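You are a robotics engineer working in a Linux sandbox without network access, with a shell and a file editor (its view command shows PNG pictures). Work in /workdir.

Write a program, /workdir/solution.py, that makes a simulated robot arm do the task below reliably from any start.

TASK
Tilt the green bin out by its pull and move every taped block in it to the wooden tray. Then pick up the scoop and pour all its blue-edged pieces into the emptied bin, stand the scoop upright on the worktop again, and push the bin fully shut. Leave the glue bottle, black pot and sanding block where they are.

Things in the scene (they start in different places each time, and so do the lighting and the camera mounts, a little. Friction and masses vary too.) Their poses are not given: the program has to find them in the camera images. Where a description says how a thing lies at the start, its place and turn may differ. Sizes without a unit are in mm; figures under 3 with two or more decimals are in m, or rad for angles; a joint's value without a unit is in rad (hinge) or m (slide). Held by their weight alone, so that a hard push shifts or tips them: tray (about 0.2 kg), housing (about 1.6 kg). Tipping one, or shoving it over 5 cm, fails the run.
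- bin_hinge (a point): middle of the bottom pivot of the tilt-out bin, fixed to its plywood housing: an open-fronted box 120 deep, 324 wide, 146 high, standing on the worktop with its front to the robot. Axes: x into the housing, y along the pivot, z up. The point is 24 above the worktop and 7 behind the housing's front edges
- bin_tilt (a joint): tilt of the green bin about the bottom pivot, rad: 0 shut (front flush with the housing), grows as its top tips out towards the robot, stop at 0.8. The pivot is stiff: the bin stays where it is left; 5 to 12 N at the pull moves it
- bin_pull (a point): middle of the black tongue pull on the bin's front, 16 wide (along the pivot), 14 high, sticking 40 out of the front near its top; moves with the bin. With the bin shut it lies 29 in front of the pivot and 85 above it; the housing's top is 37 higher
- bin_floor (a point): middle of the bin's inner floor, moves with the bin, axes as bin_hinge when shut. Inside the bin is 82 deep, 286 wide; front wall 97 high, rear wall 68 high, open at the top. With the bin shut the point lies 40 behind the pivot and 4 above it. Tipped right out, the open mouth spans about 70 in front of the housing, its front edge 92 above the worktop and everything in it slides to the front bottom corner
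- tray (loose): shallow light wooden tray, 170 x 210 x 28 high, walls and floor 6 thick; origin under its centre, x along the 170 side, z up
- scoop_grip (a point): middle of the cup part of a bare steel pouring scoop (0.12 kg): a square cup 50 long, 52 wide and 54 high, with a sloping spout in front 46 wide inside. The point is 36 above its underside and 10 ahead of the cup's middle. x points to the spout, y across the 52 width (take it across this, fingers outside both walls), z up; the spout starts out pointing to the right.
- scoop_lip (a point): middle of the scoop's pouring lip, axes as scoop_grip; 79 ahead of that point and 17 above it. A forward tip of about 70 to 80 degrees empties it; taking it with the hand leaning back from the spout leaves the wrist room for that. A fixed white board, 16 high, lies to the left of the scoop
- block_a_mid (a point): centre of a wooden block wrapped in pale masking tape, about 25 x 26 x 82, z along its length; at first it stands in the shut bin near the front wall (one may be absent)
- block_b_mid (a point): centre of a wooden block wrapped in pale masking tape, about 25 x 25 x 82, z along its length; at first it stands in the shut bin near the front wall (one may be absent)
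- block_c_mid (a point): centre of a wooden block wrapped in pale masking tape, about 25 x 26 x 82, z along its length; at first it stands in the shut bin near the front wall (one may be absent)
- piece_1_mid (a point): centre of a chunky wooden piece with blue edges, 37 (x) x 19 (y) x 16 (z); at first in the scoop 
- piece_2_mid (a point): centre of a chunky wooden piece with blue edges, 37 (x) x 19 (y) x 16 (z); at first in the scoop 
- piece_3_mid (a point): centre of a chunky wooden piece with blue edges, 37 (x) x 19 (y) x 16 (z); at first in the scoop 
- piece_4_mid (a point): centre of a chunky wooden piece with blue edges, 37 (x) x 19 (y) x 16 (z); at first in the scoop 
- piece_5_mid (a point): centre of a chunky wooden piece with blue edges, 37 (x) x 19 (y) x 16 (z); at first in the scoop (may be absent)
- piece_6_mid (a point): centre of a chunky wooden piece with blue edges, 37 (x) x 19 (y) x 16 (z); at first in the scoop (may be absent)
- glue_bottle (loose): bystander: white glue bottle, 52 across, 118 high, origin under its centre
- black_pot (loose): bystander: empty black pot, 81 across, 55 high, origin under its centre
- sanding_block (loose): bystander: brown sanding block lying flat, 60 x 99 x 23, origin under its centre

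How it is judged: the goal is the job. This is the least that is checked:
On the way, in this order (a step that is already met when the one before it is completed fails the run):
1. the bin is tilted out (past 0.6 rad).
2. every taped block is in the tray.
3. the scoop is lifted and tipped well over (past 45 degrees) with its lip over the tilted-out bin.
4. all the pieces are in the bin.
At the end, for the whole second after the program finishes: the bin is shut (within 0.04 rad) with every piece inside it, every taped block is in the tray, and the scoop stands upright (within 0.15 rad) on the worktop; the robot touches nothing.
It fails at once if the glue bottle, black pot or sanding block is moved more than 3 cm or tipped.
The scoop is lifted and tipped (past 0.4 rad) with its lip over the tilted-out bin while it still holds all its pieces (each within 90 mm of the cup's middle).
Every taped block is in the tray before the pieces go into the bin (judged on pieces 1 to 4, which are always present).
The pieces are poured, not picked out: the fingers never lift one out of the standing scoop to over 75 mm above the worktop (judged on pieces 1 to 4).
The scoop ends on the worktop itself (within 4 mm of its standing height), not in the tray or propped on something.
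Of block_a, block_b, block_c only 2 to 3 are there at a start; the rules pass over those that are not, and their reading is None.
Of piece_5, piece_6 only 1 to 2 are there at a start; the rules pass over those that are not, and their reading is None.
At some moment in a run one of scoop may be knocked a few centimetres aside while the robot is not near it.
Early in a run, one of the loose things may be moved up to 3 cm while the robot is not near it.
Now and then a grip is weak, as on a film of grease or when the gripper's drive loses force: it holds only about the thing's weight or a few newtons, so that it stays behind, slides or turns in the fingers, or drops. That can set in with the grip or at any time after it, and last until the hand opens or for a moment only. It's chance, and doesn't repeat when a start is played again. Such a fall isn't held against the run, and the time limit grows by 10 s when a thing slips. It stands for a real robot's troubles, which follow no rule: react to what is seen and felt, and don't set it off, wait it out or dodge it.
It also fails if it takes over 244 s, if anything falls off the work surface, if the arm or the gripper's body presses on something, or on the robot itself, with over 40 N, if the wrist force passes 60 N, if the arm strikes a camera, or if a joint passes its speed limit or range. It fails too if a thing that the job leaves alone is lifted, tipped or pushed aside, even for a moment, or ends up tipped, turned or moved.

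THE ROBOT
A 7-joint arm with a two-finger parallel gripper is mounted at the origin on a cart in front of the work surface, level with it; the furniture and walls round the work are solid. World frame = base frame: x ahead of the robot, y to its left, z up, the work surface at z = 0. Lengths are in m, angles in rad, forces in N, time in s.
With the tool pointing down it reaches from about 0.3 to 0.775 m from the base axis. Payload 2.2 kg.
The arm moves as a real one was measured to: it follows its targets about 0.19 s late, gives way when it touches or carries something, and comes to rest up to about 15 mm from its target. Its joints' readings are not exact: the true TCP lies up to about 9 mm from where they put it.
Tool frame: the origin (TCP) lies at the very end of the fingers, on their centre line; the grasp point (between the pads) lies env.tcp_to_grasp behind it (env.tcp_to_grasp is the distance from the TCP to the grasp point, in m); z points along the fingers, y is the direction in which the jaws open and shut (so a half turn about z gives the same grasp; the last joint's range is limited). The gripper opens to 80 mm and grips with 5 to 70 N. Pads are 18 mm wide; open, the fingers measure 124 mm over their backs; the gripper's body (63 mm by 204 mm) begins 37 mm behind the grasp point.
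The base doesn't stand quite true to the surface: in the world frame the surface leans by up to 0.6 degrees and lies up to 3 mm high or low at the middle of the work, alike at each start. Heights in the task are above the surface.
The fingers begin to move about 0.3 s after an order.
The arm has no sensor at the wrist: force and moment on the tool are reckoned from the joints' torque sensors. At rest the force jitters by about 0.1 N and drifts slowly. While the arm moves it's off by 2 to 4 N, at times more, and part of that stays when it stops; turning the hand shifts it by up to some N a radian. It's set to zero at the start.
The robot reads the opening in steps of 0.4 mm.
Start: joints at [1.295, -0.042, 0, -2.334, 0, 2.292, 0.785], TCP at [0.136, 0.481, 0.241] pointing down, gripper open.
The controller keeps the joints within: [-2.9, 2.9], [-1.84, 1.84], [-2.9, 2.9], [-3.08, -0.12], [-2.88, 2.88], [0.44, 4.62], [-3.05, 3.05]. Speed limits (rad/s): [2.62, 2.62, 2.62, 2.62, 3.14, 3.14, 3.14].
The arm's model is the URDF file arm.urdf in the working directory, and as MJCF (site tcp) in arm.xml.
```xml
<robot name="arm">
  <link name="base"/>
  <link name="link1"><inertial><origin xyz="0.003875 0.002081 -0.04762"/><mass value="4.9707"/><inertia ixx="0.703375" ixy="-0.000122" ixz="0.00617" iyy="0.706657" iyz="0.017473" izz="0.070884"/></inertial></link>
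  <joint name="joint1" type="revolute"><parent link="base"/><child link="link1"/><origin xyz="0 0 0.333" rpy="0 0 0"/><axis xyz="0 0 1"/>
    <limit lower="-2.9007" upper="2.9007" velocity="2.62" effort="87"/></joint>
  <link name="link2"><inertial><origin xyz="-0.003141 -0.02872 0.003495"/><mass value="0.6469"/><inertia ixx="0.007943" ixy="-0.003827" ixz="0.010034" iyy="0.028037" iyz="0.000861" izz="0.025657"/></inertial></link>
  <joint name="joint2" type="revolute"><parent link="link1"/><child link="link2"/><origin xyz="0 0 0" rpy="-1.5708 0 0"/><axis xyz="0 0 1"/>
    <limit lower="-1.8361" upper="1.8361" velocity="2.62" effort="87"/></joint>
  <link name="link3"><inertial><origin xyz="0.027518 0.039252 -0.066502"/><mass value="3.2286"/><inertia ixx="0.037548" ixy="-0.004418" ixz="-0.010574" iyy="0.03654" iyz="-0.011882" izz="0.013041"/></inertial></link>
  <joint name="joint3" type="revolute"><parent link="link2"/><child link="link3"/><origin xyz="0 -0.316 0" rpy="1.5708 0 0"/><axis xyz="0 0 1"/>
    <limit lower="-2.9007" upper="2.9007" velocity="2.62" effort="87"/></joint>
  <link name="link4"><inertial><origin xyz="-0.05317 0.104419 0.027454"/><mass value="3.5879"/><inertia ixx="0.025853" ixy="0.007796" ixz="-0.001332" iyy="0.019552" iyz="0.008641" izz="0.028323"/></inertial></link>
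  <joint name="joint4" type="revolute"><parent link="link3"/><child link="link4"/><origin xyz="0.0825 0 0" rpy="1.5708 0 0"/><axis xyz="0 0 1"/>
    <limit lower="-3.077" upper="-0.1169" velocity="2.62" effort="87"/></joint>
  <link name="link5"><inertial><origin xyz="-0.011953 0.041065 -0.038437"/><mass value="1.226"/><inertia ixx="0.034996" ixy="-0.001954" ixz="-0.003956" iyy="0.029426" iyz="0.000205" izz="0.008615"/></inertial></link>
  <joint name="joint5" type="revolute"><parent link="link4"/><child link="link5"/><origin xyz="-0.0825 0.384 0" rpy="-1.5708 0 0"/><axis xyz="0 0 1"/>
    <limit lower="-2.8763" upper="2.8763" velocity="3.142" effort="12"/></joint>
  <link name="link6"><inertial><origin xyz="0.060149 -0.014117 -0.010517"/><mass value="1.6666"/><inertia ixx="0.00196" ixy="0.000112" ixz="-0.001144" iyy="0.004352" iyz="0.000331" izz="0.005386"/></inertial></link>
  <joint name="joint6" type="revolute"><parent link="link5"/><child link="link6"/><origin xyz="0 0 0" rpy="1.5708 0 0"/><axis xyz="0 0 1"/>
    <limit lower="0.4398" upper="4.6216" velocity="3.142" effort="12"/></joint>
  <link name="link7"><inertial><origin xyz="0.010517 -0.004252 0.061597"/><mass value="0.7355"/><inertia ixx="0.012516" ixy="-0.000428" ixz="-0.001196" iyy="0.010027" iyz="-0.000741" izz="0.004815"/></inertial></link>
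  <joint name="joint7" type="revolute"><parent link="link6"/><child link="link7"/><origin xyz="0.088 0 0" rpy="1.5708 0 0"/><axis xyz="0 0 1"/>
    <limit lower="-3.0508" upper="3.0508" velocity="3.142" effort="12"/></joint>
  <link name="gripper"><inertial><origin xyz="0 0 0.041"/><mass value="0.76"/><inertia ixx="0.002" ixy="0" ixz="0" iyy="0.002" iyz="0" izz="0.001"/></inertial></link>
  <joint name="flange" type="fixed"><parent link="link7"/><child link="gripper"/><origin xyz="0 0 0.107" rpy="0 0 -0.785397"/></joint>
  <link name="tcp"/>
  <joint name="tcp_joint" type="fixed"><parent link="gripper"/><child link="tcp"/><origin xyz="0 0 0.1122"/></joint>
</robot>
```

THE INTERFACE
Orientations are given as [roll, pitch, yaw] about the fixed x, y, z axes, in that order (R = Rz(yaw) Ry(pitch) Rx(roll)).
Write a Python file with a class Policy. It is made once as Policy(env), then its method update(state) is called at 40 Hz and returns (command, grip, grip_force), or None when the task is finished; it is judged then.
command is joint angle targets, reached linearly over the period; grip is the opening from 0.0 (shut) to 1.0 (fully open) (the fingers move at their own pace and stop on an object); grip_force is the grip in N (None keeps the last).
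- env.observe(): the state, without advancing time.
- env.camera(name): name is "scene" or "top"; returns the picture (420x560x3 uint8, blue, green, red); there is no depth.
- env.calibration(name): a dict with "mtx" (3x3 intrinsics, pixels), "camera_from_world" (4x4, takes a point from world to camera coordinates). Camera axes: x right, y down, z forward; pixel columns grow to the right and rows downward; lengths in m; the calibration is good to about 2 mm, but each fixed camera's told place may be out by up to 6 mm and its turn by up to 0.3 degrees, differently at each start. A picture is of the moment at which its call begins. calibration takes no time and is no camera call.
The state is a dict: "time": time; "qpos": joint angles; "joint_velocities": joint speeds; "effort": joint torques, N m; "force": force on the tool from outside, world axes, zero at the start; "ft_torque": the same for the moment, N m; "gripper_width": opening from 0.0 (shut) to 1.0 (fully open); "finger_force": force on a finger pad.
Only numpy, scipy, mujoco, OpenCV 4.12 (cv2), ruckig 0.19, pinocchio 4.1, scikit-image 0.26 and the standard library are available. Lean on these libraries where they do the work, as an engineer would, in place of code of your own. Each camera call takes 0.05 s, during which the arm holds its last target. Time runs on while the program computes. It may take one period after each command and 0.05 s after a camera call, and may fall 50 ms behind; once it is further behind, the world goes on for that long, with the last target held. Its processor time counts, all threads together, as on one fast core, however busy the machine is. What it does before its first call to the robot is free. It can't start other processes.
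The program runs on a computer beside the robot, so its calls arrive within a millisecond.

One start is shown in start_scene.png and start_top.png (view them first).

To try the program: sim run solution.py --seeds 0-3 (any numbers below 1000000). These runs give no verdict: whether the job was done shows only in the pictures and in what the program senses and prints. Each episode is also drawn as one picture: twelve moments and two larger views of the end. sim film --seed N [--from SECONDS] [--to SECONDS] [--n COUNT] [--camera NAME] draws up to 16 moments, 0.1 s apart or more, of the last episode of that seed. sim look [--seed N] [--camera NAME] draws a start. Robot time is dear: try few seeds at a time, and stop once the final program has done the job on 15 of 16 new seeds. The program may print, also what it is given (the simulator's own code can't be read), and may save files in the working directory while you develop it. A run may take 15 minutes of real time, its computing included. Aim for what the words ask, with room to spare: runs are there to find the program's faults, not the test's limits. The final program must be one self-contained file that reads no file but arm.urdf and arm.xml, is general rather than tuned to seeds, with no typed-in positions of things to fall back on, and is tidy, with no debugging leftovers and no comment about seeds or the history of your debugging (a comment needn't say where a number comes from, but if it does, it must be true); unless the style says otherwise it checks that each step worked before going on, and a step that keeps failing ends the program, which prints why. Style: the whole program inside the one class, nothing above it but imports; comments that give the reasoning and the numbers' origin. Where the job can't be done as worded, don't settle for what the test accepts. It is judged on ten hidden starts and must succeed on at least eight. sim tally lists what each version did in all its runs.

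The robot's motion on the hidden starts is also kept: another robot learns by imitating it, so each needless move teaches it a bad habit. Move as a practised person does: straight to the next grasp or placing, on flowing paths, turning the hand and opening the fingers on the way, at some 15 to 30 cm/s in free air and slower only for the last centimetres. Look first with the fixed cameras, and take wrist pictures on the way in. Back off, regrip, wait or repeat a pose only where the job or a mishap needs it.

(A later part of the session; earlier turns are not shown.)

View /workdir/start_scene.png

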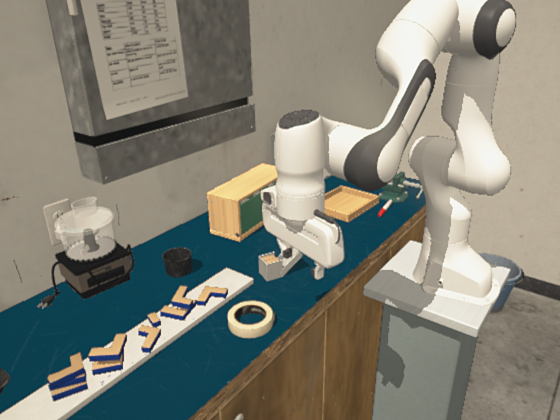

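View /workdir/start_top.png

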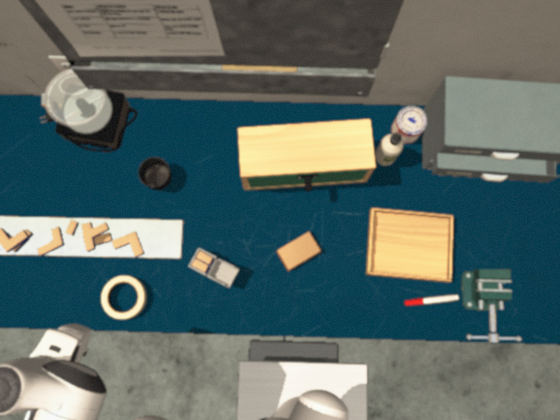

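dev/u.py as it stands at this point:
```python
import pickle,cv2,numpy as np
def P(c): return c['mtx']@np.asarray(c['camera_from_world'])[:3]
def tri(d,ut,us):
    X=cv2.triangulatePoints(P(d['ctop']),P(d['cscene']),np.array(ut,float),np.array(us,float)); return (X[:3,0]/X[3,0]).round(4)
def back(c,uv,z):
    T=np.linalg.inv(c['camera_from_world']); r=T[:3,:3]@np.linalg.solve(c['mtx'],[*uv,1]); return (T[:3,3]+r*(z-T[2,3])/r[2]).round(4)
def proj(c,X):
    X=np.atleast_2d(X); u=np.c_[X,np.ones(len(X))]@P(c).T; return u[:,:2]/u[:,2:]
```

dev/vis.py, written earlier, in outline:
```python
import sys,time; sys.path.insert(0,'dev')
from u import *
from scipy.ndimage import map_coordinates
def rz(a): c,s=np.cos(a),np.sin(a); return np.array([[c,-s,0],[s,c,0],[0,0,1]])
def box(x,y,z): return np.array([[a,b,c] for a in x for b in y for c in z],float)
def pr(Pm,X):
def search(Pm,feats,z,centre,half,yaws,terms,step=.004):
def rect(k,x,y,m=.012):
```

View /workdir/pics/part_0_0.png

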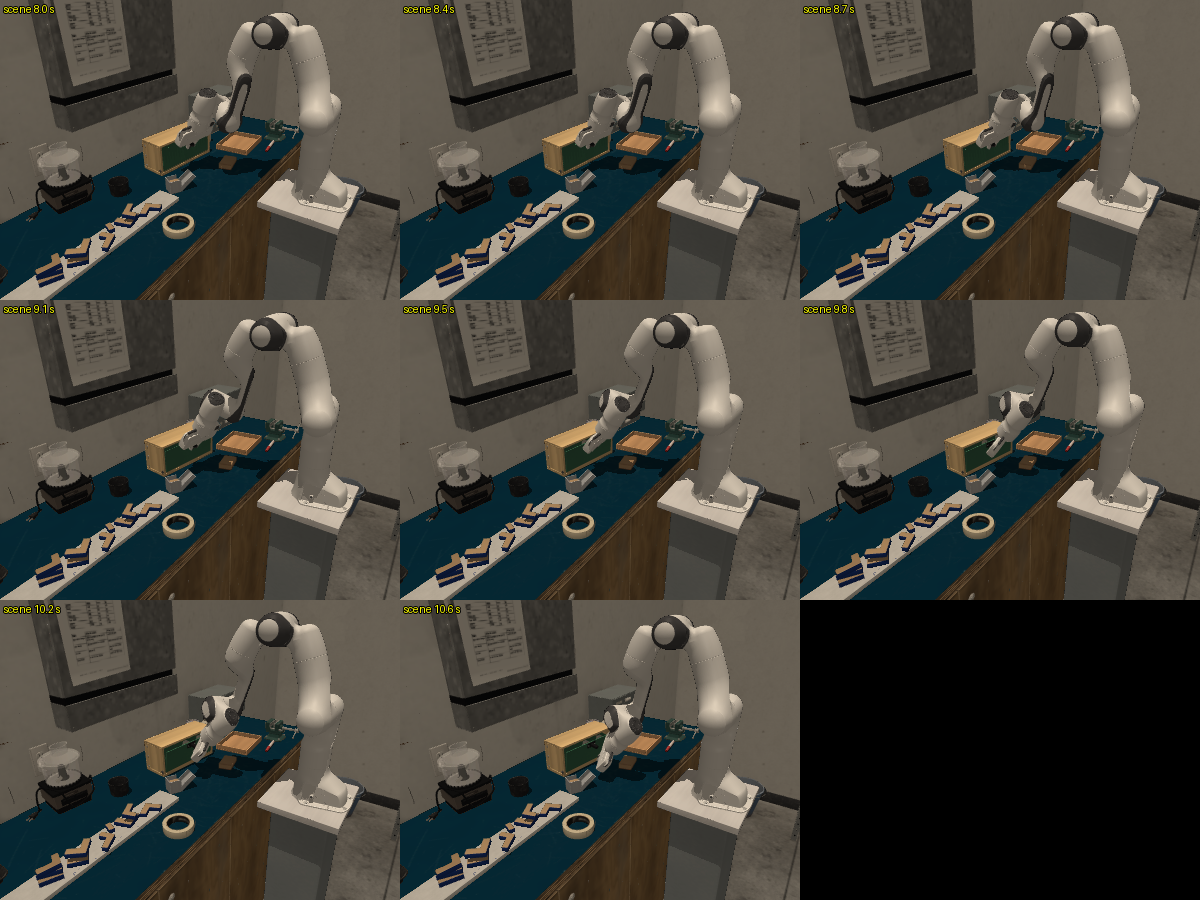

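```bash
cd /workdir; cat > dev/id.py <<'E'
import sys; sys.path.insert(0,'dev')
from u import *
import pinocchio as pin
from scipy.signal import savgol_filter as sg
np.set_printoptions(precision=3,suppress=True,linewidth=200)
m=pin.buildModelFromUrdf('arm.urdf');D=m.createData()
for n in sys.argv[1:]:
  L=pickle.load(open(f'd/e_{n}.pkl','rb'))['log']
  t=np.array([l['time'] for l in L]);T=np.arange(0,t[-1],.025)
  I=lambda k:np.stack([np.interp(T,t,[l[k][j] for l in L]) for j in range(7)],1)
  q,c,v,ef=I('qpos'),I('cmd'),I('joint_velocities'),I('effort'); a=sg(v,7,2,deriv=1,delta=.025,axis=0)
  g=np.array([pin.computeGeneralizedGravity(m,D,x).copy() for x in q])
  free=(T<6.8)|(T>12.5)
  for j in range(7):
    best=None
    for dl in range(0,7):
      e=np.roll(c[:,j],dl)-q[:,j]; k=free&(abs(v[:,j])>.02)&(T>.3)
      if j==6: k&=c[:,6]<3
      A=np.c_[v[:,j],np.sign(v[:,j]),a[:,j],np.ones(len(T))]
      x=np.linalg.lstsq(A[k],e[k],rcond=None)[0]; r=np.std(e[k]-A[k]@x)
      if best is None or r<best[0]: best=(r,dl,x)
    e=np.roll(c[:,j],best[1])-q[:,j]
    k=(T>.3); A=np.c_[e,v[:,j],np.tanh(v[:,j]/.01),np.ones(len(T))]; y=(ef-g)[:,j]
    x=np.linalg.lstsq(A[k],y[k],rcond=None)[0]
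    print(j,'rms %.4f'%best[0],best[1],best[2],'tau',x,np.std((y-A@x)[k]).round(2))
E
python3 dev/id.py e7cc64 fe096e
```

```text
0 rms 0.0059 6 [ 0.051  0.017 -0.003  0.003] tau [-83.552   7.237   1.492   1.791] 1.28
1 rms 0.0054 4 [ 0.178  0.017  0.012 -0.004] tau [134.51  -23.015  -1.244   1.886] 1.36
2 rms 0.0087 6 [ 0.066  0.008 -0.001  0.005] tau [-59.577   4.807   2.073   1.705] 1.17
3 rms 0.0064 6 [ 0.139  0.008  0.005 -0.01 ] tau [ 82.394 -15.03    0.969  -2.347] 1.77
4 rms 0.0753 6 [-0.034  0.041 -0.019 -0.015] tau [ 0.116  0.44   0.847 -0.337] 0.33
5 rms 0.0020 4 [0.1   0.02  0.004 0.008] tau [10.47  -2.623  0.04   0.8  ] 0.53
6 rms 0.0031 2 [0.185 0.013 0.003 0.013] tau [ 0.008 -0.048  0.295 -0.105] 0.2
0 rms 0.0054 1 [0.178 0.015 0.014 0.001] tau [50.287 -8.63  -0.024 -0.967] 0.7
1 rms 0.0055 3 [ 0.186  0.019  0.018 -0.005] tau [100.36  -19.706   0.123  -0.048] 1.41
2 rms 0.0069 1 [0.131 0.013 0.019 0.007] tau [17.253 -0.729  0.562 -1.045] 0.78
3 rms 0.0082 2 [ 0.185  0.02   0.016 -0.01 ] tau [-2.622  0.755  1.579  0.291] 1.73
4 rms 0.0035 5 [ 0.086  0.024 -0.001  0.002] tau [30.424 -2.768  0.064  0.219] 0.25
5 rms 0.0044 6 [ 0.062  0.024  0.002 -0.002] tau [52.902 -4.348 -0.343 -0.087] 0.67
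6 rms 0.0043 2 [0.166 0.022 0.008 0.006] tau [10.464 -1.637  0.06   0.018] 0.1
```

```bash
cd /workdir; cat > dev/exp2.py <<'E'
import numpy as np, pickle
class Policy:
    def __init__(s, env): s.job=s.run(); s.log=[]
    def run(s):
        q=s.s['qpos'].copy(); base=np.array([.3,-.15,0,-2.2,0,2.4,.8]); r=np.random.default_rng(0)
        plan=[(base,2,.5)]+[(base+a*r.choice([-1,1],7)*r.uniform(.5,1,7)*[1,.6,1,.6,1.5,1.5,1.5],T,w) for a,T,w in[(.2,1.2,.8),(.2,1.2,.8),(.2,2.5,.8),(.1,.8,.8),(.03,1,.8),(.03,1,.8),(.03,2,.6),(.01,1,.8),(.15,1,0),(.15,1,0),(.15,1,1.5)]]
        for g,T,w in plan:
            q0=q; n=int(T*40)
            for i in range(1,n+1+int(w*40)):
                t=min(1,i/n); q=q0+(g-q0)*t**3*(10-15*t+6*t*t); s.log.append(dict(s.s,cmd=q)); yield q,1.,None
        pickle.dump(s.log,open('/workdir/d/id.pkl','wb'))
    def update(s, st):
        s.s=st; return next(s.job,None)
E
sim run dev/exp2.py --seeds 2; cat > dev/id.py <<'E'
import sys; sys.path.insert(0,'dev')
from u import *
from scipy.optimize import least_squares
np.set_printoptions(precision=4,suppress=True,linewidth=200)
L=pickle.load(open('d/id.pkl','rb'))
q,c,v,F=[np.array([l[k] for l in L]) for k in('qpos','cmd','joint_velocities','force')]
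def sim(x,c,q0):
    dl,tau,b,off,t2=x; T=np.arange(len(c)*5)*.005; u=np.interp(T-dl,np.arange(len(c))*.025,c)+off; y=q0; w=0;o=[]
    for k in u:
        e=k-y; e=np.sign(e)*max(abs(e)-b,0); w+=(e/tau-w)*min(1,.005/t2); y+=w*.005; o.append(y)
    return np.array(o[::5])
img=np.full((7*200+200,1800,3),255,np.uint8)
def pl(y,row,col,sc): cv2.polylines(img,[np.c_[np.arange(len(y))*1800/len(y),row*200+100-y*sc].astype(np.int32)],False,col)
for j in range(7):
    r=least_squares(lambda x:sim(x,c[:,j],q[0,j])-q[:,j],[.04,.15,.015,0,.03],bounds=([0,.01,0,-.1,.005],[.3,1,.1,.1,.3]),diff_step=1e-2,x_scale=[.1,.1,.01,.01,.1])
    print(j,r.x,np.std(r.fun).round(4))
    pl(0*q[:,j],j,(200,200,200),1); pl(c[:,j]-q[:,j],j,(0,0,0),1500); pl(r.fun,j,(0,0,255),1500); pl(v[:,j],j,(255,0,0),300)
for k in range(3): pl(F[:,k],7,tuple(int(255*(k==i)) for i in(2,1,0)),15)
cv2.imwrite('d/m.png',img)
E
python3 dev/id.py
```

View /workdir/d/m.png

```text
seed 2: ran (25.2 s)
  peaks (forces smoothed over 0.04 s; joint_speed as a share of its limit): {'wrist_N': 3.07, 'joint_speed': 0.36}
seed 2 drawn, picture: /workdir/pics/film_29_2.png
1 run
0 [ 0.1088  0.0964  0.0077 -0.0013  0.0797] 0.0049
1 [0.1101 0.0934 0.0076 0.008  0.1065] 0.0048
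2 [ 0.1057  0.0799  0.0036 -0.0006  0.0686] 0.0064
3 [0.     0.1905 0.0025 0.0146 0.1083] 0.0066
4 [ 0.06    0.1466  0.0187 -0.0035  0.0568] 0.0025
5 [ 0.0787  0.1008  0.0202 -0.0016  0.005 ] 0.0039
6 [ 0.0463  0.1888  0.0135 -0.0004  0.0426] 0.006
```

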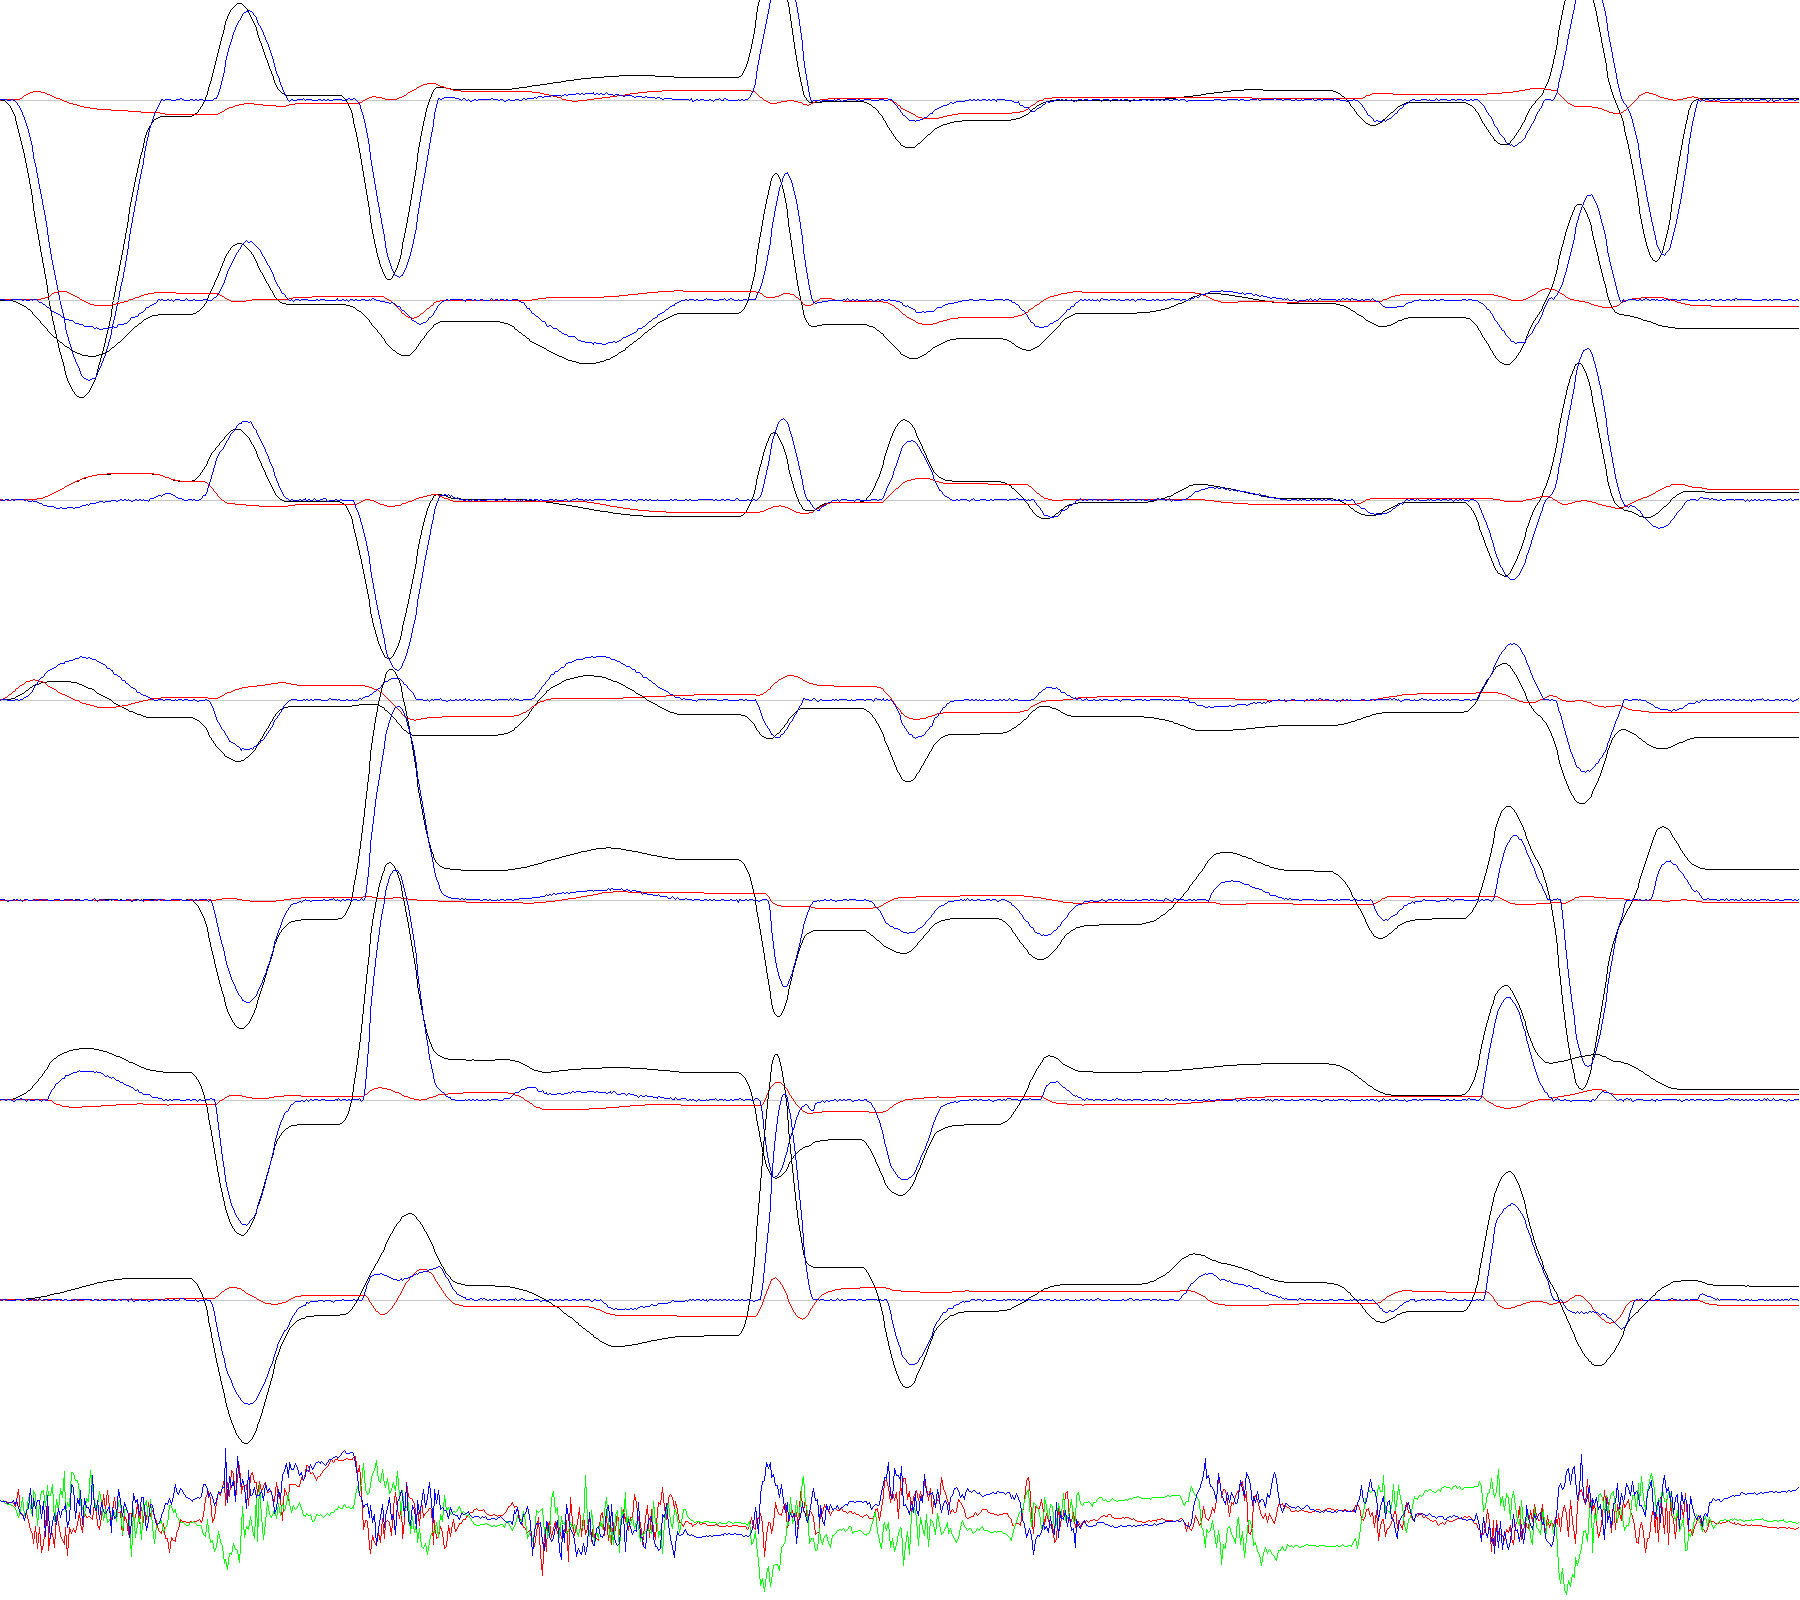

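```bash
cd /workdir; cat > dev/id2.py <<'E'
import sys; sys.path.insert(0,'dev')
from u import *
import pinocchio as pin
from scipy.signal import savgol_filter as sg
np.set_printoptions(precision=3,suppress=True,linewidth=200)
m=pin.buildModelFromUrdf('arm.urdf');D=m.createData(); m.armature=np.array([.175,.14,.111,.136,.0451,.0313,.0281])
L=pickle.load(open('d/id.pkl','rb'))
q,c,F,ef=[np.array([l[k] for l in L]) for k in('qpos','cmd','force','effort')]
v=sg(q,7,3,deriv=1,delta=.025,axis=0);a=sg(q,9,3,deriv=2,delta=.025,axis=0)
for fr in('tcp','gripper'):
 for dl in (1,2,3,4,5):
  A=[];y=[]
  for i in range(10,len(q)):
    J=pin.computeFrameJacobian(m,D,q[i],m.getFrameId(fr),pin.LOCAL_WORLD_ALIGNED); Jt=J[:3].T@J[:3]; Jr=J[3:].T@J[3:]
    e=c[i-dl]-q[i]; g=pin.computeGeneralizedGravity(m,D,q[i]).copy(); tau=pin.rnea(m,D,q[i],v[i],a[i])-g
    row=np.c_[np.diag(e),Jt@e,Jr@e,-np.diag(v[i]),-Jt@v[i],-Jr@v[i],-np.diag(np.sign(v[i])),-np.eye(7),-J[2]]
    k=abs(v[i])>.01; A.append(row[k]); y.append(tau[k])
  A=np.vstack(A);y=np.concatenate(y)
  x=np.linalg.lstsq(A,y,rcond=None)[0]
  print(fr,dl,np.std(y-A@x).round(3),np.std(y).round(3),'K',x[:9],'D',x[9:18])
  K=np.array([40,30,50,25,35,25,10,750,15.])
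  for K in (K,np.array([40,30,50,25,35,25,10,400,15.])):
    y2=y-A[:,:9]@K; x=np.linalg.lstsq(A[:,9:],y2,rcond=None)[0]
    print('   ',np.std(y2-A[:,9:]@x).round(3),x[:9],x[9:16],x[16:])
E
python3 dev/id2.py
```

```text
tcp 1 0.219 1.141 K [ 42.11   40.897  57.768  21.131  18.569   6.714   1.932 147.677   3.101] D [ 8.874 10.008  9.979  7.015  2.851  1.253  0.382 17.883  0.558]
    3.08 [  7.899   4.726   5.172  14.639   5.967   3.311   2.061 111.572   2.481] [1.777 2.959 2.287 2.14  1.078 1.79  0.479] [  0.43   -6.193   0.129   5.215   0.173   1.159   0.043 -11.417]
    1.382 [ 8.28   6.872  7.612 10.503  5.579  3.463  1.953 56.473  2.744] [1.175 1.674 1.305 1.323 1.004 1.293 0.395] [ 0.29  -3.133  0.101  2.414  0.169  0.554  0.049 -5.545]
tcp 2 0.186 1.141 K [ 46.643  43.278  62.165  23.131  25.407  19.643   3.977 194.151   6.046] D [ 8.549 10.207  9.415  7.119  3.521  2.699  0.707 21.378  0.963]
    2.217 [ 6.569  6.668  4.604 12.634  5.434  2.925  1.881 98.35   2.136] [1.482 2.449 1.793 1.969 1.058 1.636 0.478] [ 0.417 -3.836  0.189  2.857  0.187  0.511  0.04  -7.01 ]
    0.86 [ 7.092  7.702  6.736  9.02   4.997  2.998  1.773 49.717  2.4  ] [0.994 1.373 1.012 1.223 0.987 1.197 0.395] [ 0.287 -1.648  0.139  0.935  0.179  0.147  0.046 -2.782]
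tcp 3 0.166 1.141 K [ 49.036  46.274  62.981  25.168  41.725  34.94    7.62  265.61   11.906] D [ 7.598 10.522  8.153  7.046  5.063  3.676  1.185 25.811  1.661]
    1.463 [ 5.34   8.331  3.935 10.786  4.801  2.481  1.678 83.948  1.783] [1.244 2.012 1.396 1.835 1.042 1.507 0.477] [ 0.402 -1.704  0.232  0.735  0.199 -0.073  0.038 -3.028]
    0.419 [ 5.957  8.368  5.793  7.637  4.334  2.49   1.571 42.284  2.044] [0.848 1.115 0.777 1.145 0.974 1.118 0.394] [ 0.283 -0.307  0.167 -0.394  0.188 -0.219  0.044 -0.289]
tcp 4 0.207 1.141 K [ 47.972  51.815  60.097  27.468  73.702  37.492   7.068 379.778  19.02 ] D [ 5.97  11.248  6.272  6.865  7.546  2.85   0.996 31.431  2.19 ]
    0.856 [ 4.198  9.671  3.172  9.116  4.076  1.983  1.452 68.476  1.421] [1.064 1.651 1.094 1.734 1.03  1.403 0.476] [ 0.387  0.168  0.261 -1.118  0.209 -0.583  0.036  0.463]
    0.223 [ 4.871  8.846  4.792  6.369  3.595  1.942  1.347 34.234  1.678] [0.737 0.902 0.599 1.085 0.964 1.054 0.394] [ 0.277  0.868  0.185 -1.553  0.196 -0.538  0.043  1.893]
tcp 5 0.344 1.141 K [ 38.965  58.592  55.74   27.227  38.419  28.341  -2.098 541.407  17.155] D [ 3.555 12.061  3.752  6.506  3.217  1.52  -0.045 35.988  1.416]
    0.503 [ 3.128 10.657  2.325  7.644  3.271  1.438  1.207 52.079  1.051] [0.938 1.364 0.876 1.658 1.02  1.321 0.475] [ 0.374  1.742  0.276 -2.667  0.216 -1.01   0.036  3.397]
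    0.443 [ 3.825  9.119  3.74   5.226  2.792  1.362  1.105 25.649  1.302] [0.659 0.732 0.472 1.041 0.956 1.004 0.395] [ 0.273  1.854  0.195 -2.521  0.201 -0.804  0.042  3.723]
gripper 1 0.186 1.141 K [ 32.815  32.553  43.172  17.987  10.4     7.62    2.254 191.64    1.129] D [ 7.216  7.797  7.914  5.429  1.616  1.194  0.388 24.878  0.284]
    2.666 [  8.237   3.113   7.681  10.829   5.707   3.437   1.896 111.393   2.882] [1.521 2.721 1.946 1.53  0.892 1.036 0.352] [ 0.18  -2.509 -0.065  1.717  0.121  0.399  0.052 -5.126]
    1.169 [ 8.573  5.969  9.182  8.229  5.612  3.369  1.858 55.784  2.977] [1.036 1.55  1.126 0.982 0.899 0.881 0.321] [ 0.154 -1.684 -0.012  1.028  0.142  0.278  0.055 -3.122]
gripper 2 0.136 1.141 K [ 37.415  32.354  47.251  19.389  12.287  14.376   3.867 247.393   3.478] D [ 7.123  7.71   7.694  5.499  1.696  1.844  0.628 28.799  0.646]
    1.865 [ 7.028  4.93   6.999  9.544  5.083  2.942  1.719 97.842  2.532] [1.249 2.288 1.494 1.401 0.884 0.972 0.353] [ 0.215 -1.335  0.032  0.472  0.139  0.121  0.049 -2.625]
    0.673 [ 7.459  6.757  8.248  7.199  4.953  2.842  1.678 48.836  2.632] [0.869 1.291 0.857 0.904 0.89  0.839 0.321] [ 0.178 -0.851  0.046  0.161  0.155  0.084  0.052 -1.38 ]
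gripper 3 0.087 1.141 K [ 41.473  31.093  48.735  21.023  19.274  22.562   7.09  331.818   8.413] D [ 6.626  7.59   6.955  5.463  2.308  2.231  1.037 33.671  1.285]
    1.16 [ 5.883  6.462  6.199  8.305  4.393  2.401  1.519 83.21   2.171] [1.029 1.917 1.133 1.301 0.879 0.921 0.354] [ 0.24  -0.291  0.109 -0.63   0.156 -0.126  0.047 -0.399]
    0.24 [ 6.377  7.374  7.238  6.199  4.235  2.276  1.477 41.269  2.274] [0.733 1.068 0.642 0.843 0.884 0.805 0.321] [ 0.196 -0.114  0.092 -0.602  0.167 -0.088  0.05   0.163]
gripper 4 0.108 1.141 K [ 44.67   28.928  46.501  23.558  41.496  24.156   7.481 468.03   15.381] D [ 5.673  7.646  5.682  5.444  4.214  1.643  0.962 39.955  1.914]
    0.578 [ 4.793  7.681  5.294  7.135  3.64   1.821  1.297 67.594  1.8  ] [0.86  1.609 0.857 1.226 0.875 0.882 0.356] [ 0.258  0.61   0.167 -1.574  0.169 -0.338  0.045  1.52 ]
    0.18 [ 5.324  7.803  6.162  5.244  3.463  1.68   1.255 33.135  1.904] [0.629 0.884 0.479 0.797 0.88  0.779 0.323] [ 0.209  0.517  0.127 -1.253  0.176 -0.234  0.048  1.484]
gripper 5 0.248 1.141 K [ 46.303  24.195  42.438  26.146  30.697  18.984  -0.015 674.532  17.724] D [ 4.285  7.955  4.007  5.586  2.471  0.781  0.072 45.579  1.692]
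    0.279 [ 3.747  8.565  4.299  6.052  2.833  1.21   1.056 51.126  1.421] [0.738 1.364 0.659 1.171 0.873 0.853 0.358] [ 0.27   1.349  0.207 -2.346  0.181 -0.511  0.045  3.1  ]
    0.481 [ 4.295  8.031  5.031  4.346  2.644  1.06   1.014 24.509  1.523] [0.553 0.737 0.364 0.764 0.877 0.761 0.325] [ 0.218  1.031  0.15  -1.781  0.184 -0.352  0.047  2.562]
```

```bash
cd /workdir; cat > dev/wr.py <<'E'
import sys; sys.path.insert(0,'dev')
from u import *
import pinocchio as pin
from scipy.signal import savgol_filter as sg
np.set_printoptions(precision=2,suppress=True,linewidth=200)
m=pin.buildModelFromUrdf('arm.urdf');D=m.createData()
L=pickle.load(open('d/e_fe096e.pkl','rb'))['log']
q,c,F,ef,M=[np.array([l[k] for l in L]) for k in('qpos','cmd','force','effort','ft_torque')]
v=sg(q,7,3,deriv=1,delta=.025,axis=0)
for i in range(200,480,6):
    J=pin.computeFrameJacobian(m,D,q[i],m.getFrameId('gripper'),pin.LOCAL_WORLD_ALIGNED).copy()
    Jt=pin.computeFrameJacobian(m,D,q[i],m.getFrameId('tcp'),pin.LOCAL_WORLD_ALIGNED).copy()
    K=np.diag([40,30,50,25,35,25,10.])+J.T@np.diag([400]*3+[15]*3)@J; Dm=np.diag([5.8,7.6,6.7,5.7,3.8,2,1.35])+J.T@np.diag([37]*3+[2]*3)@J
    tau=K@((c[i-3]+c[i-4])/2-q[i])-Dm@v[i]-np.array([.68,.97,.55,.82,.88,.79,.32])*np.tanh(v[i]/.005)-[.2,.1,.1,-.9,.17,-.15,.05]
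    w=-np.linalg.lstsq(Jt.T,tau,rcond=None)[0]
    w2=-np.linalg.lstsq(Jt.T,ef[i]-pin.computeGeneralizedGravity(m,D,q[i]),rcond=None)[0]
    print(round(L[i]['time'],2),L[i]['pm']*1000,w[[0,2,4]],w2[[0,2,4]],F[i][[0,2]],M[i][1].round(2))
print(np.linalg.inv((Jt@np.linalg.inv(K)@Jt.T)[:3,:3]))
E
python3 dev/wr.py
```

```text
5.3 [568.44  40.27 170.25] [-2.66  2.91 -0.04] [-9.2   9.2   0.64] [-5.54  1.53] 0.44
5.45 [571.67  40.85 160.64] [-3.03  3.54  0.02] [-9.32  9.85  0.78] [-5.41  1.37] 0.46
5.6 [577.38  41.61 144.1 ] [-1.69  1.68 -0.01] [-9.98  6.96  0.61] [-7.47 -0.02] 0.53
5.75 [584.49  42.28 124.9 ] [ 0.51 -1.52 -0.09] [-3.42  4.5   0.95] [-3.25  0.47] 0.48
5.9 [591.04  42.65 109.45] [ 2.01 -3.91 -0.16] [-4.1   1.52  0.61] [-5.57 -0.18] 0.51
6.05 [595.59  42.82 102.39] [ 1.98 -2.78  0.14] [-2.19  2.51  0.93] [-3.49  0.28] 0.47
6.2 [598.12  43.02 102.58] [0.75 3.46 1.56] [-5.95  1.93  0.6 ] [-7.16 -0.96] 0.58
6.35 [599.3   43.24 103.55] [1.76 1.67 1.46] [-5.18 -0.28  0.58] [-7.42 -1.89] 0.67
6.5 [599.37  43.24 103.61] [0.38 0.5  1.04] [-3.08 -1.46  0.67] [-6.65 -1.76] 0.67
6.65 [599.37  43.16 103.66] [ 2.14 -1.38  1.01] [-0.6 -2.3  0.8] [-5.53 -1.46] 0.65
6.9 [600.02  42.93 105.44] [1.02 1.97 1.2 ] [ 1.78 -3.28  1.04] [-4.13 -2.52] 0.75
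7.05 [600.23  42.9  106.02] [2.31 0.29 1.15] [ 3.46 -2.74  1.17] [-2.54 -1.9 ] 0.71
7.2 [600.24  42.89 106.04] [ 2.99 -0.48  1.18] [ 2.98 -2.66  1.12] [-3.12 -1.77] 0.71
7.35 [600.24  42.87 106.04] [ 2.79 -0.81  1.01] [ 2.77 -2.56  1.07] [-3.31 -1.63] 0.69
7.5 [600.43  39.81 106.04] [ 2.93 -1.11  0.92] [ 0.86 -2.19  0.74] [-5.04 -2.08] 0.69
7.65 [600.49  38.73 106.02] [ 3.08 -0.56  1.17] [ 1.4  -1.95  0.85] [-4.09 -2.39] 0.64
7.8 [600.49  38.73 106.02] [ 3.13 -0.63  1.16] [ 1.56 -1.84  0.85] [-4.03 -2.13] 0.64
7.95 [600.49  38.72 106.02] [ 3.04 -0.59  1.15] [ 1.68 -1.85  0.86] [-3.92 -2.22] 0.62
8.2 [600.49  38.72 106.02] [ 3.19 -0.58  1.19] [ 1.84 -1.6   0.9 ] [-3.83 -2.03] 0.61
8.35 [600.47  38.72 106.01] [ 4.05 -0.39  1.4 ] [ 3.45 -0.51  1.74] [-3.34 -2.1 ] 0.5
8.5 [600.15  39.03 106.05] [ 1.2  -0.22  0.49] [4.57 1.2  2.3 ] [-1.46 -3.37] 0.33
8.65 [598.72  39.89 106.05] [1.24 0.66 0.53] [5.26 1.2  2.47] [-0.24 -3.86] 0.35
8.8 [596.3   40.56 106.02] [2.24 0.7  0.6 ] [6.06 2.76 2.65] [ 0.83 -2.68] 0.3
8.95 [593.24  41.   105.99] [3.12 0.57 0.45] [5.99 1.87 2.6 ] [ 1.01 -3.31] 0.36
9.1 [589.86  41.1  105.9 ] [3.17 2.05 0.48] [6.81 4.28 2.58] [ 2.01 -0.88] 0.14
9.25 [585.76  40.87 104.98] [2.97 3.09 0.5 ] [6.37 5.22 2.66] [ 1.76 -0.18] 0.11
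9.4 [581.39  40.6  103.06] [3.09 3.82 0.47] [5.68 5.08 2.39] [1.06 0.01] 0.03
9.55 [577.34  40.36 100.86] [2.91 4.87 0.43] [6.67 7.4  2.33] [2.19 2.73] -0.16
9.7 [573.47  40.29  98.44] [2.62 5.84 0.35] [6.07 8.48 2.04] [1.99 4.09] -0.31
9.85 [569.91  40.19  95.92] [2.32 6.81 0.31] [4.41 8.19 1.75] [0.43 4.  ] -0.35
10.0 [566.68  40.06  93.39] [1.61 7.97 0.24] [4.65 9.   1.73] [0.8  4.91] -0.41
10.15 [563.85  39.95  90.96] [0.88 9.   0.18] [ 5.06 11.74  1.72] [1.05 8.08] -0.61
10.3 [561.44  39.88  88.71] [0.08 9.79 0.07] [ 3.32 10.17  1.47] [-0.59  6.72] -0.55
10.45 [559.57  39.83  86.84] [ 0.05 10.07 -0.04] [ 2.75 13.22  1.34] [-1.27 10.3 ] -0.81
10.6 [558.31  39.8   85.51] [ 0.8   9.79 -0.18] [ 2.44 10.77  1.23] [-1.58  8.14] -0.63
10.75 [557.61  39.78  84.73] [-0.46 10.65 -0.1 ] [ 1.51 12.14  1.22] [-2.51  9.31] -0.72
10.9 [557.49  39.8   84.59] [ 0.52 14.27  1.08] [ 2.33 13.08  1.43] [-1.67  9.8 ] -0.72
11.05 [557.46  39.81  84.57] [ 0.64 14.3   1.15] [ 2.49 12.75  1.41] [-1.64  9.66] -0.7
11.2 [557.45  39.82  84.56] [ 0.03 13.74  0.72] [ 2.31 12.68  1.37] [-1.77  9.7 ] -0.71
11.45 [557.42  39.84  84.53] [ 1.11 14.72  1.52] [ 2.44 12.6   1.38] [-1.72  9.68] -0.71
11.6 [557.41  39.85  84.52] [ 2.04 15.    2.53] [ 2.47 12.5   1.37] [-1.67  9.62] -0.69
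11.75 [551.37  36.67  73.96] [-2.64  0.97  0.05] [-2.76 -0.26 -0.15] [-4.3  -2.37] 1.15
11.9 [546.1   33.58  62.99] [-0.56 -1.94 -0.11] [-1.87 -1.04 -0.05] [-3.25 -1.69] 1.12
12.05 [545.06  33.13  60.83] [-1.35  3.68  0.89] [-2.06  1.52  0.18] [-3.02 -0.34] 0.96
12.2 [545.02  33.49  60.8 ] [-1.3  3.3  0.8] [-2.04  1.07  0.21] [-3.05 -1.09] 1.02
12.45 [544.97  33.86  60.75] [-0.87  2.77  0.67] [-2.66  1.82 -0.06] [-3.99  0.31] 0.89
12.6 [544.68  34.44  60.56] [ 1.46 -0.55  0.49] [ 1.97 -4.15 -0.75] [-4.06  0.71] 0.82
[[ 645.66   21.26 -264.05]
 [  21.26  373.8   -18.1 ]
 [-264.05  -18.1   568.9 ]]
```

```bash
cd /workdir; cat > dev/stat.py <<'E'
import sys; sys.path.insert(0,'dev')
from vis import *
np.set_printoptions(precision=2,suppress=True,linewidth=200)
def rect(k,x,y,g=.006,m=.012):
    return [(k,1,x,y),(k,-.25,(x[0]-g-m,x[0]-g),y),(k,-.25,(x[1]+g,x[1]+g+m),y),(k,-.25,x,(y[0]-g-m,y[0]-g)),(k,-.25,x,(y[1]+g,y[1]+g+m))]
c0=pickle.load(open('d/s2.pkl','rb'))['ctop']; res=[]
for sd in range(72):
    if sd<24: d=pickle.load(open(f'd/s{sd}.pkl','rb')); im=d['top'][0]; Pm=P(d['ctop'])
    else: im=cv2.imread(f'pics/look_{sd-5}.png'); Pm=P(c0)
    B,G,R=cv2.split(cv2.GaussianBlur(im,(3,3),0).astype(np.float32)); ch=(R-B)/(R+B+10)
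    wood=np.clip((ch-.09)/.06,0,1)*(R>70); solid=np.clip((ch+.2)/.12,0,1)*np.clip((R-40)/30,0,1); grey=solid*(1-wood)
    s1,h=search(Pm,[wood],.146,(.55,0),.42,np.arange(-.4,.41,.08),rect(0,(-.007,.113),(-.162,.162)),.006)
    h=refine(Pm,R,HOUS,h)[0]
    s3,s=search(Pm,[solid,wood,grey],.05,(.45,.2),.25,-1.57+np.arange(-1.2,1.21,.12),rect(0,(-.035,.079),(-.026,.026))+[(1,.5,(-.03,.006),(-.018,.018)),(2,1,(.025,.075),(-.02,.02))])
    s,q,_=refine(Pm,R,SC,s)
    r=rz(-h[2])[:2,:2]@(s-h)[:2]; a=s[2]-h[2]+np.pi/2
    hb=box((-.075,.012),(-.102,.102),[0])@rz(s[2]-h[2]).T+[*r,0]
    pts=np.array([hb[0]*(1-u)*(1-v)+hb[1]*(1-u)*v+hb[2]*u*(1-v)+hb[3]*u*v for u in np.linspace(0,1,20) for v in np.linspace(0,1,40)])
    pen=np.minimum(pts[:,0]+.08,.148-pts[:,1]).max()
    print(sd,round(s1,2),round(s3,2),round(q,2),(r*1000).round(),round(a,2),'pen',round(pen*1000),h,s)
E
python3 dev/stat.py
```

```text
0 0.89 2.4 0.7 [-132.  197.] -0.37 pen -1 [ 0.57  0.05 -0.12] [ 0.46  0.26 -2.06]
1 0.91 2.5 0.89 [-193.  135.] -0.17 pen -7 [0.63 0.05 0.1 ] [ 0.42  0.16 -1.63]
2 0.89 2.49 0.85 [-162.  116.] -0.34 pen 27 [ 0.61  0.09 -0.08] [ 0.46  0.22 -2.  ]
3 0.85 2.5 0.84 [-201.  283.] -0.31 pen -92 [ 0.62 -0.05  0.01] [ 0.41  0.24 -1.87]
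4 0.74 2.49 0.81 [-202.  206.] -0.02 pen -44 [ 0.63  0.   -0.11] [ 0.45  0.23 -1.7 ]
5 0.89 2.49 0.78 [-223.  204.] -0.18 pen -42 [ 0.62 -0.01 -0.11] [ 0.43  0.21 -1.86]
6 0.88 2.49 0.85 [-150.  155.] 0.23 pen -9 [ 0.56  0.06 -0.03] [ 0.42  0.22 -1.37]
7 0.88 2.5 0.83 [-173.  118.] -0.41 pen 22 [ 0.61  0.07 -0.07] [ 0.44  0.2  -2.05]
8 0.9 2.49 0.83 [-160.  133.] -0.47 pen 27 [0.58 0.12 0.07] [ 0.41  0.24 -1.98]
9 0.89 2.49 0.82 [-205.  289.] -0.42 pen -88 [ 0.62 -0.03  0.07] [ 0.4   0.25 -1.93]
10 0.82 2.5 0.87 [-274.  212.] 0.67 pen -115 [ 0.6   0.06 -0.03] [ 0.34  0.29 -0.93]
11 0.9 2.49 0.92 [-135.  146.] 0.13 pen 6 [ 0.53  0.03 -0.1 ] [ 0.41  0.19 -1.55]
12 0.93 2.49 0.81 [-129.  134.] -0.05 pen 31 [ 0.61  0.08 -0.08] [ 0.49  0.22 -1.7 ]
13 0.8 2.45 0.86 [-124.   77.] -0.18 pen 61 [0.57 0.1  0.07] [ 0.44  0.17 -1.69]
14 0.89 2.5 0.81 [-112.  237.] -0.72 pen -12 [0.57 0.   0.09] [ 0.44  0.23 -2.2 ]
15 0.87 2.48 0.77 [-226.  197.] 0.32 pen -65 [0.61 0.05 0.04] [ 0.38  0.24 -1.21]
16 0.93 2.46 0.88 [-192.  245.] -0.01 pen -83 [0.57 0.06 0.08] [ 0.36  0.29 -1.51]
17 0.79 2.23 0.85 [-148.  132.] -0.02 pen 30 [ 0.56  0.07 -0.06] [ 0.42  0.21 -1.65]
18 0.9 2.41 0.93 [-141.   59.] 0.2 pen 41 [ 0.58  0.09 -0.1 ] [ 0.44  0.16 -1.47]
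19 0.86 2.41 0.88 [-183.  173.] -0.11 pen -3 [ 0.58  0.07 -0.1 ] [ 0.41  0.26 -1.78]
20 0.85 2.48 0.72 [-168.  218.] 0.47 pen -68 [ 0.61  0.01 -0.04] [ 0.45  0.23 -1.15]
21 0.88 2.48 0.85 [-227.  200.] 0.02 pen -45 [ 0.65  0.01 -0.1 ] [ 0.45  0.23 -1.65]
22 0.79 2.49 0.68 [-167.  213.] -0.53 pen -5 [0.61 0.01 0.02] [ 0.44  0.22 -2.08]
23 0.9 2.49 0.78 [-106.   69.] -0.16 pen 77 [ 0.58  0.11 -0.1 ] [ 0.49  0.19 -1.83]
24 0.6 2.5 0.83 [-165.  210.] -0.35 pen -15 [ 0.59  0.   -0.03] [ 0.43  0.22 -1.95]
25 0.79 2.49 0.7 [-169.  185.] 0.15 pen -33 [ 0.66  0.02 -0.06] [ 0.5   0.21 -1.49]
26 0.89 2.49 0.82 [-131.  219.] -0.42 pen -18 [0.57 0.03 0.02] [ 0.43  0.24 -1.97]
27 0.92 2.5 0.82 [-208.  169.] -0.29 pen -22 [ 0.65  0.05 -0.09] [ 0.46  0.23 -1.95]
28 0.87 2.5 0.83 [-169.  228.] -0.29 pen -39 [0.6  0.05 0.11] [ 0.41  0.25 -1.75]
29 0.87 2.43 0.65 [-114.  251.] -0.49 pen -44 [ 0.55  0.01 -0.03] [ 0.44  0.26 -2.09]
30 0.89 2.48 0.75 [-153.  214.] 0.03 pen -54 [ 0.61  0.01 -0.03] [ 0.47  0.23 -1.57]
31 0.94 2.48 0.83 [-196.  150.] -0.19 pen -11 [0.59 0.12 0.02] [ 0.39  0.26 -1.74]
32 0.84 2.48 0.79 [-131.  122.] -0.26 pen 48 [ 0.6   0.08 -0.07] [ 0.47  0.21 -1.9 ]
33 0.63 2.49 0.77 [-153.  125.] -0.34 pen 32 [ 0.56  0.07 -0.18] [ 0.43  0.22 -2.09]
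34 0.68 2.47 0.75 [-186.  160.] 0.33 pen -27 [0.57 0.13 0.03] [ 0.38  0.28 -1.21]
35 0.68 2.47 0.75 [-133.  144.] 0.08 pen 11 [ 0.6   0.06 -0.08] [ 0.48  0.21 -1.57]
36 0.83 2.5 0.81 [-169.  233.] -0.2 pen -53 [ 0.56 -0.02 -0.1 ] [ 0.42  0.23 -1.87]
37 0.89 2.49 0.84 [-176.  178.] -0.17 pen -1 [ 0.61  0.   -0.  ] [ 0.44  0.18 -1.75]
38 0.84 2.5 0.66 [-226.  341.] -0.26 pen -156 [ 0.53 -0.01 -0.1 ] [ 0.34  0.35 -1.93]
39 0.88 2.49 0.78 [-186.  158.] 0.23 pen -19 [ 0.62  0.07 -0.06] [ 0.44  0.24 -1.4 ]
40 0.81 2.5 0.78 [-224.  202.] -0.32 pen -41 [ 0.63 -0.03 -0.29] [ 0.48  0.23 -2.18]
41 0.64 2.5 0.8 [-155.  123.] 0.12 pen 25 [0.56 0.09 0.01] [ 0.41  0.21 -1.44]
42 0.92 2.49 0.84 [-178.  118.] 0.18 pen 4 [ 0.56  0.1  -0.06] [ 0.39  0.22 -1.45]
43 0.87 2.41 0.79 [-227.  225.] 0.41 pen -90 [0.64 0.03 0.07] [ 0.4   0.24 -1.09]
44 0.86 2.49 0.81 [-117.  221.] -0.34 pen -28 [ 0.6  -0.01  0.09] [ 0.46  0.2  -1.82]
45 0.92 2.5 0.8 [-183.  248.] 0.22 pen -91 [0.56 0.02 0.09] [ 0.35  0.25 -1.26]
46 0.83 2.5 0.67 [-151.  237.] -0.13 pen -64 [ 0.6  -0.01  0.01] [ 0.45  0.23 -1.69]
47 0.79 2.5 0.8 [-226.   76.] 0.38 pen -47 [ 0.63  0.06 -0.09] [ 0.41  0.16 -1.28]
48 0.9 2.13 0.87 [-88. 148.] -0.52 pen 61 [0.56 0.04 0.03] [ 0.46  0.19 -2.06]
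49 0.89 2.49 0.79 [-140.  184.] -0.5 pen 23 [0.59 0.01 0.  ] [ 0.45  0.19 -2.07]
50 0.88 2.5 0.84 [-181.  124.] -0.29 pen 9 [0.61 0.07 0.07] [ 0.42  0.18 -1.8 ]
51 0.85 2.5 0.84 [-196.  249.] 0.22 pen -94 [ 0.58  0.03 -0.03] [ 0.39  0.29 -1.38]
52 0.87 2.49 0.83 [-134.  218.] 0.06 pen -58 [ 0.55  0.03 -0.14] [ 0.45  0.26 -1.65]
53 0.92 2.43 0.84 [-58. 251.] -0.19 pen -72 [ 0.53 -0.01  0.06] [ 0.46  0.24 -1.7 ]
54 0.73 2.49 0.79 [-117.  250.] -0.23 pen -66 [0.59 0.   0.06] [ 0.46  0.24 -1.74]
55 0.88 2.5 0.82 [-242.  168.] 0.12 pen -59 [0.62 0.08 0.05] [ 0.37  0.24 -1.4 ]
56 0.89 2.48 0.84 [-230.  241.] 0.21 pen -94 [0.6  0.03 0.03] [ 0.36  0.26 -1.33]
57 0.9 2.5 0.63 [-194.  163.] -0.71 pen 3 [ 0.58  0.01 -0.17] [ 0.42  0.2  -2.44]
58 0.68 2.5 0.79 [-147.  177.] -0.27 pen 10 [ 0.58  0.08 -0.11] [ 0.45  0.27 -1.95]
59 0.62 2.49 0.8 [-147.  253.] -0.41 pen -53 [0.55 0.02 0.13] [ 0.37  0.25 -1.86]
60 0.72 2.49 0.91 [-106.  135.] -0.69 pen 62 [0.57 0.04 0.08] [ 0.46  0.17 -2.18]
61 0.8 2.5 0.73 [-162.  177.] -0.05 pen -11 [0.6  0.02 0.04] [ 0.43  0.19 -1.58]
62 0.74 2.5 0.68 [-127.   96.] -0.45 pen 61 [ 0.57  0.1  -0.08] [ 0.45  0.21 -2.1 ]
63 0.74 2.5 0.73 [-104.  250.] 0.04 pen -88 [ 0.59 -0.02  0.04] [ 0.48  0.23 -1.49]
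64 0.56 2.49 0.77 [111. 421.] -0.01 pen -260 [ 0.33 -0.19  0.04] [ 0.42  0.23 -1.54]
65 0.84 2.49 0.64 [-147.  107.] -0.6 pen 49 [ 0.57  0.1  -0.09] [ 0.43  0.21 -2.26]
66 0.89 2.49 0.9 [-236.  233.] 0.14 pen -83 [0.59 0.05 0.  ] [ 0.36  0.28 -1.43]
67 0.91 2.45 0.83 [-137.  201.] -0.5 pen 6 [ 0.55  0.02 -0.09] [ 0.43  0.23 -2.16]
68 0.75 2.5 0.79 [-186.  175.] 0.26 pen -35 [ 0.6   0.03 -0.03] [ 0.42  0.21 -1.34]
69 0.71 2.48 0.81 [-149.  250.] 0.18 pen -87 [0.56 0.02 0.03] [ 0.41  0.26 -1.36]
70 0.84 2.47 0.79 [-44. 257.] -0.2 pen -77 [0.55 0.02 0.07] [ 0.49  0.28 -1.7 ]
71 0.71 2.35 0.78 [-99. 198.] 0.21 pen -34 [0.54 0.04 0.02] [ 0.44  0.24 -1.34]
```

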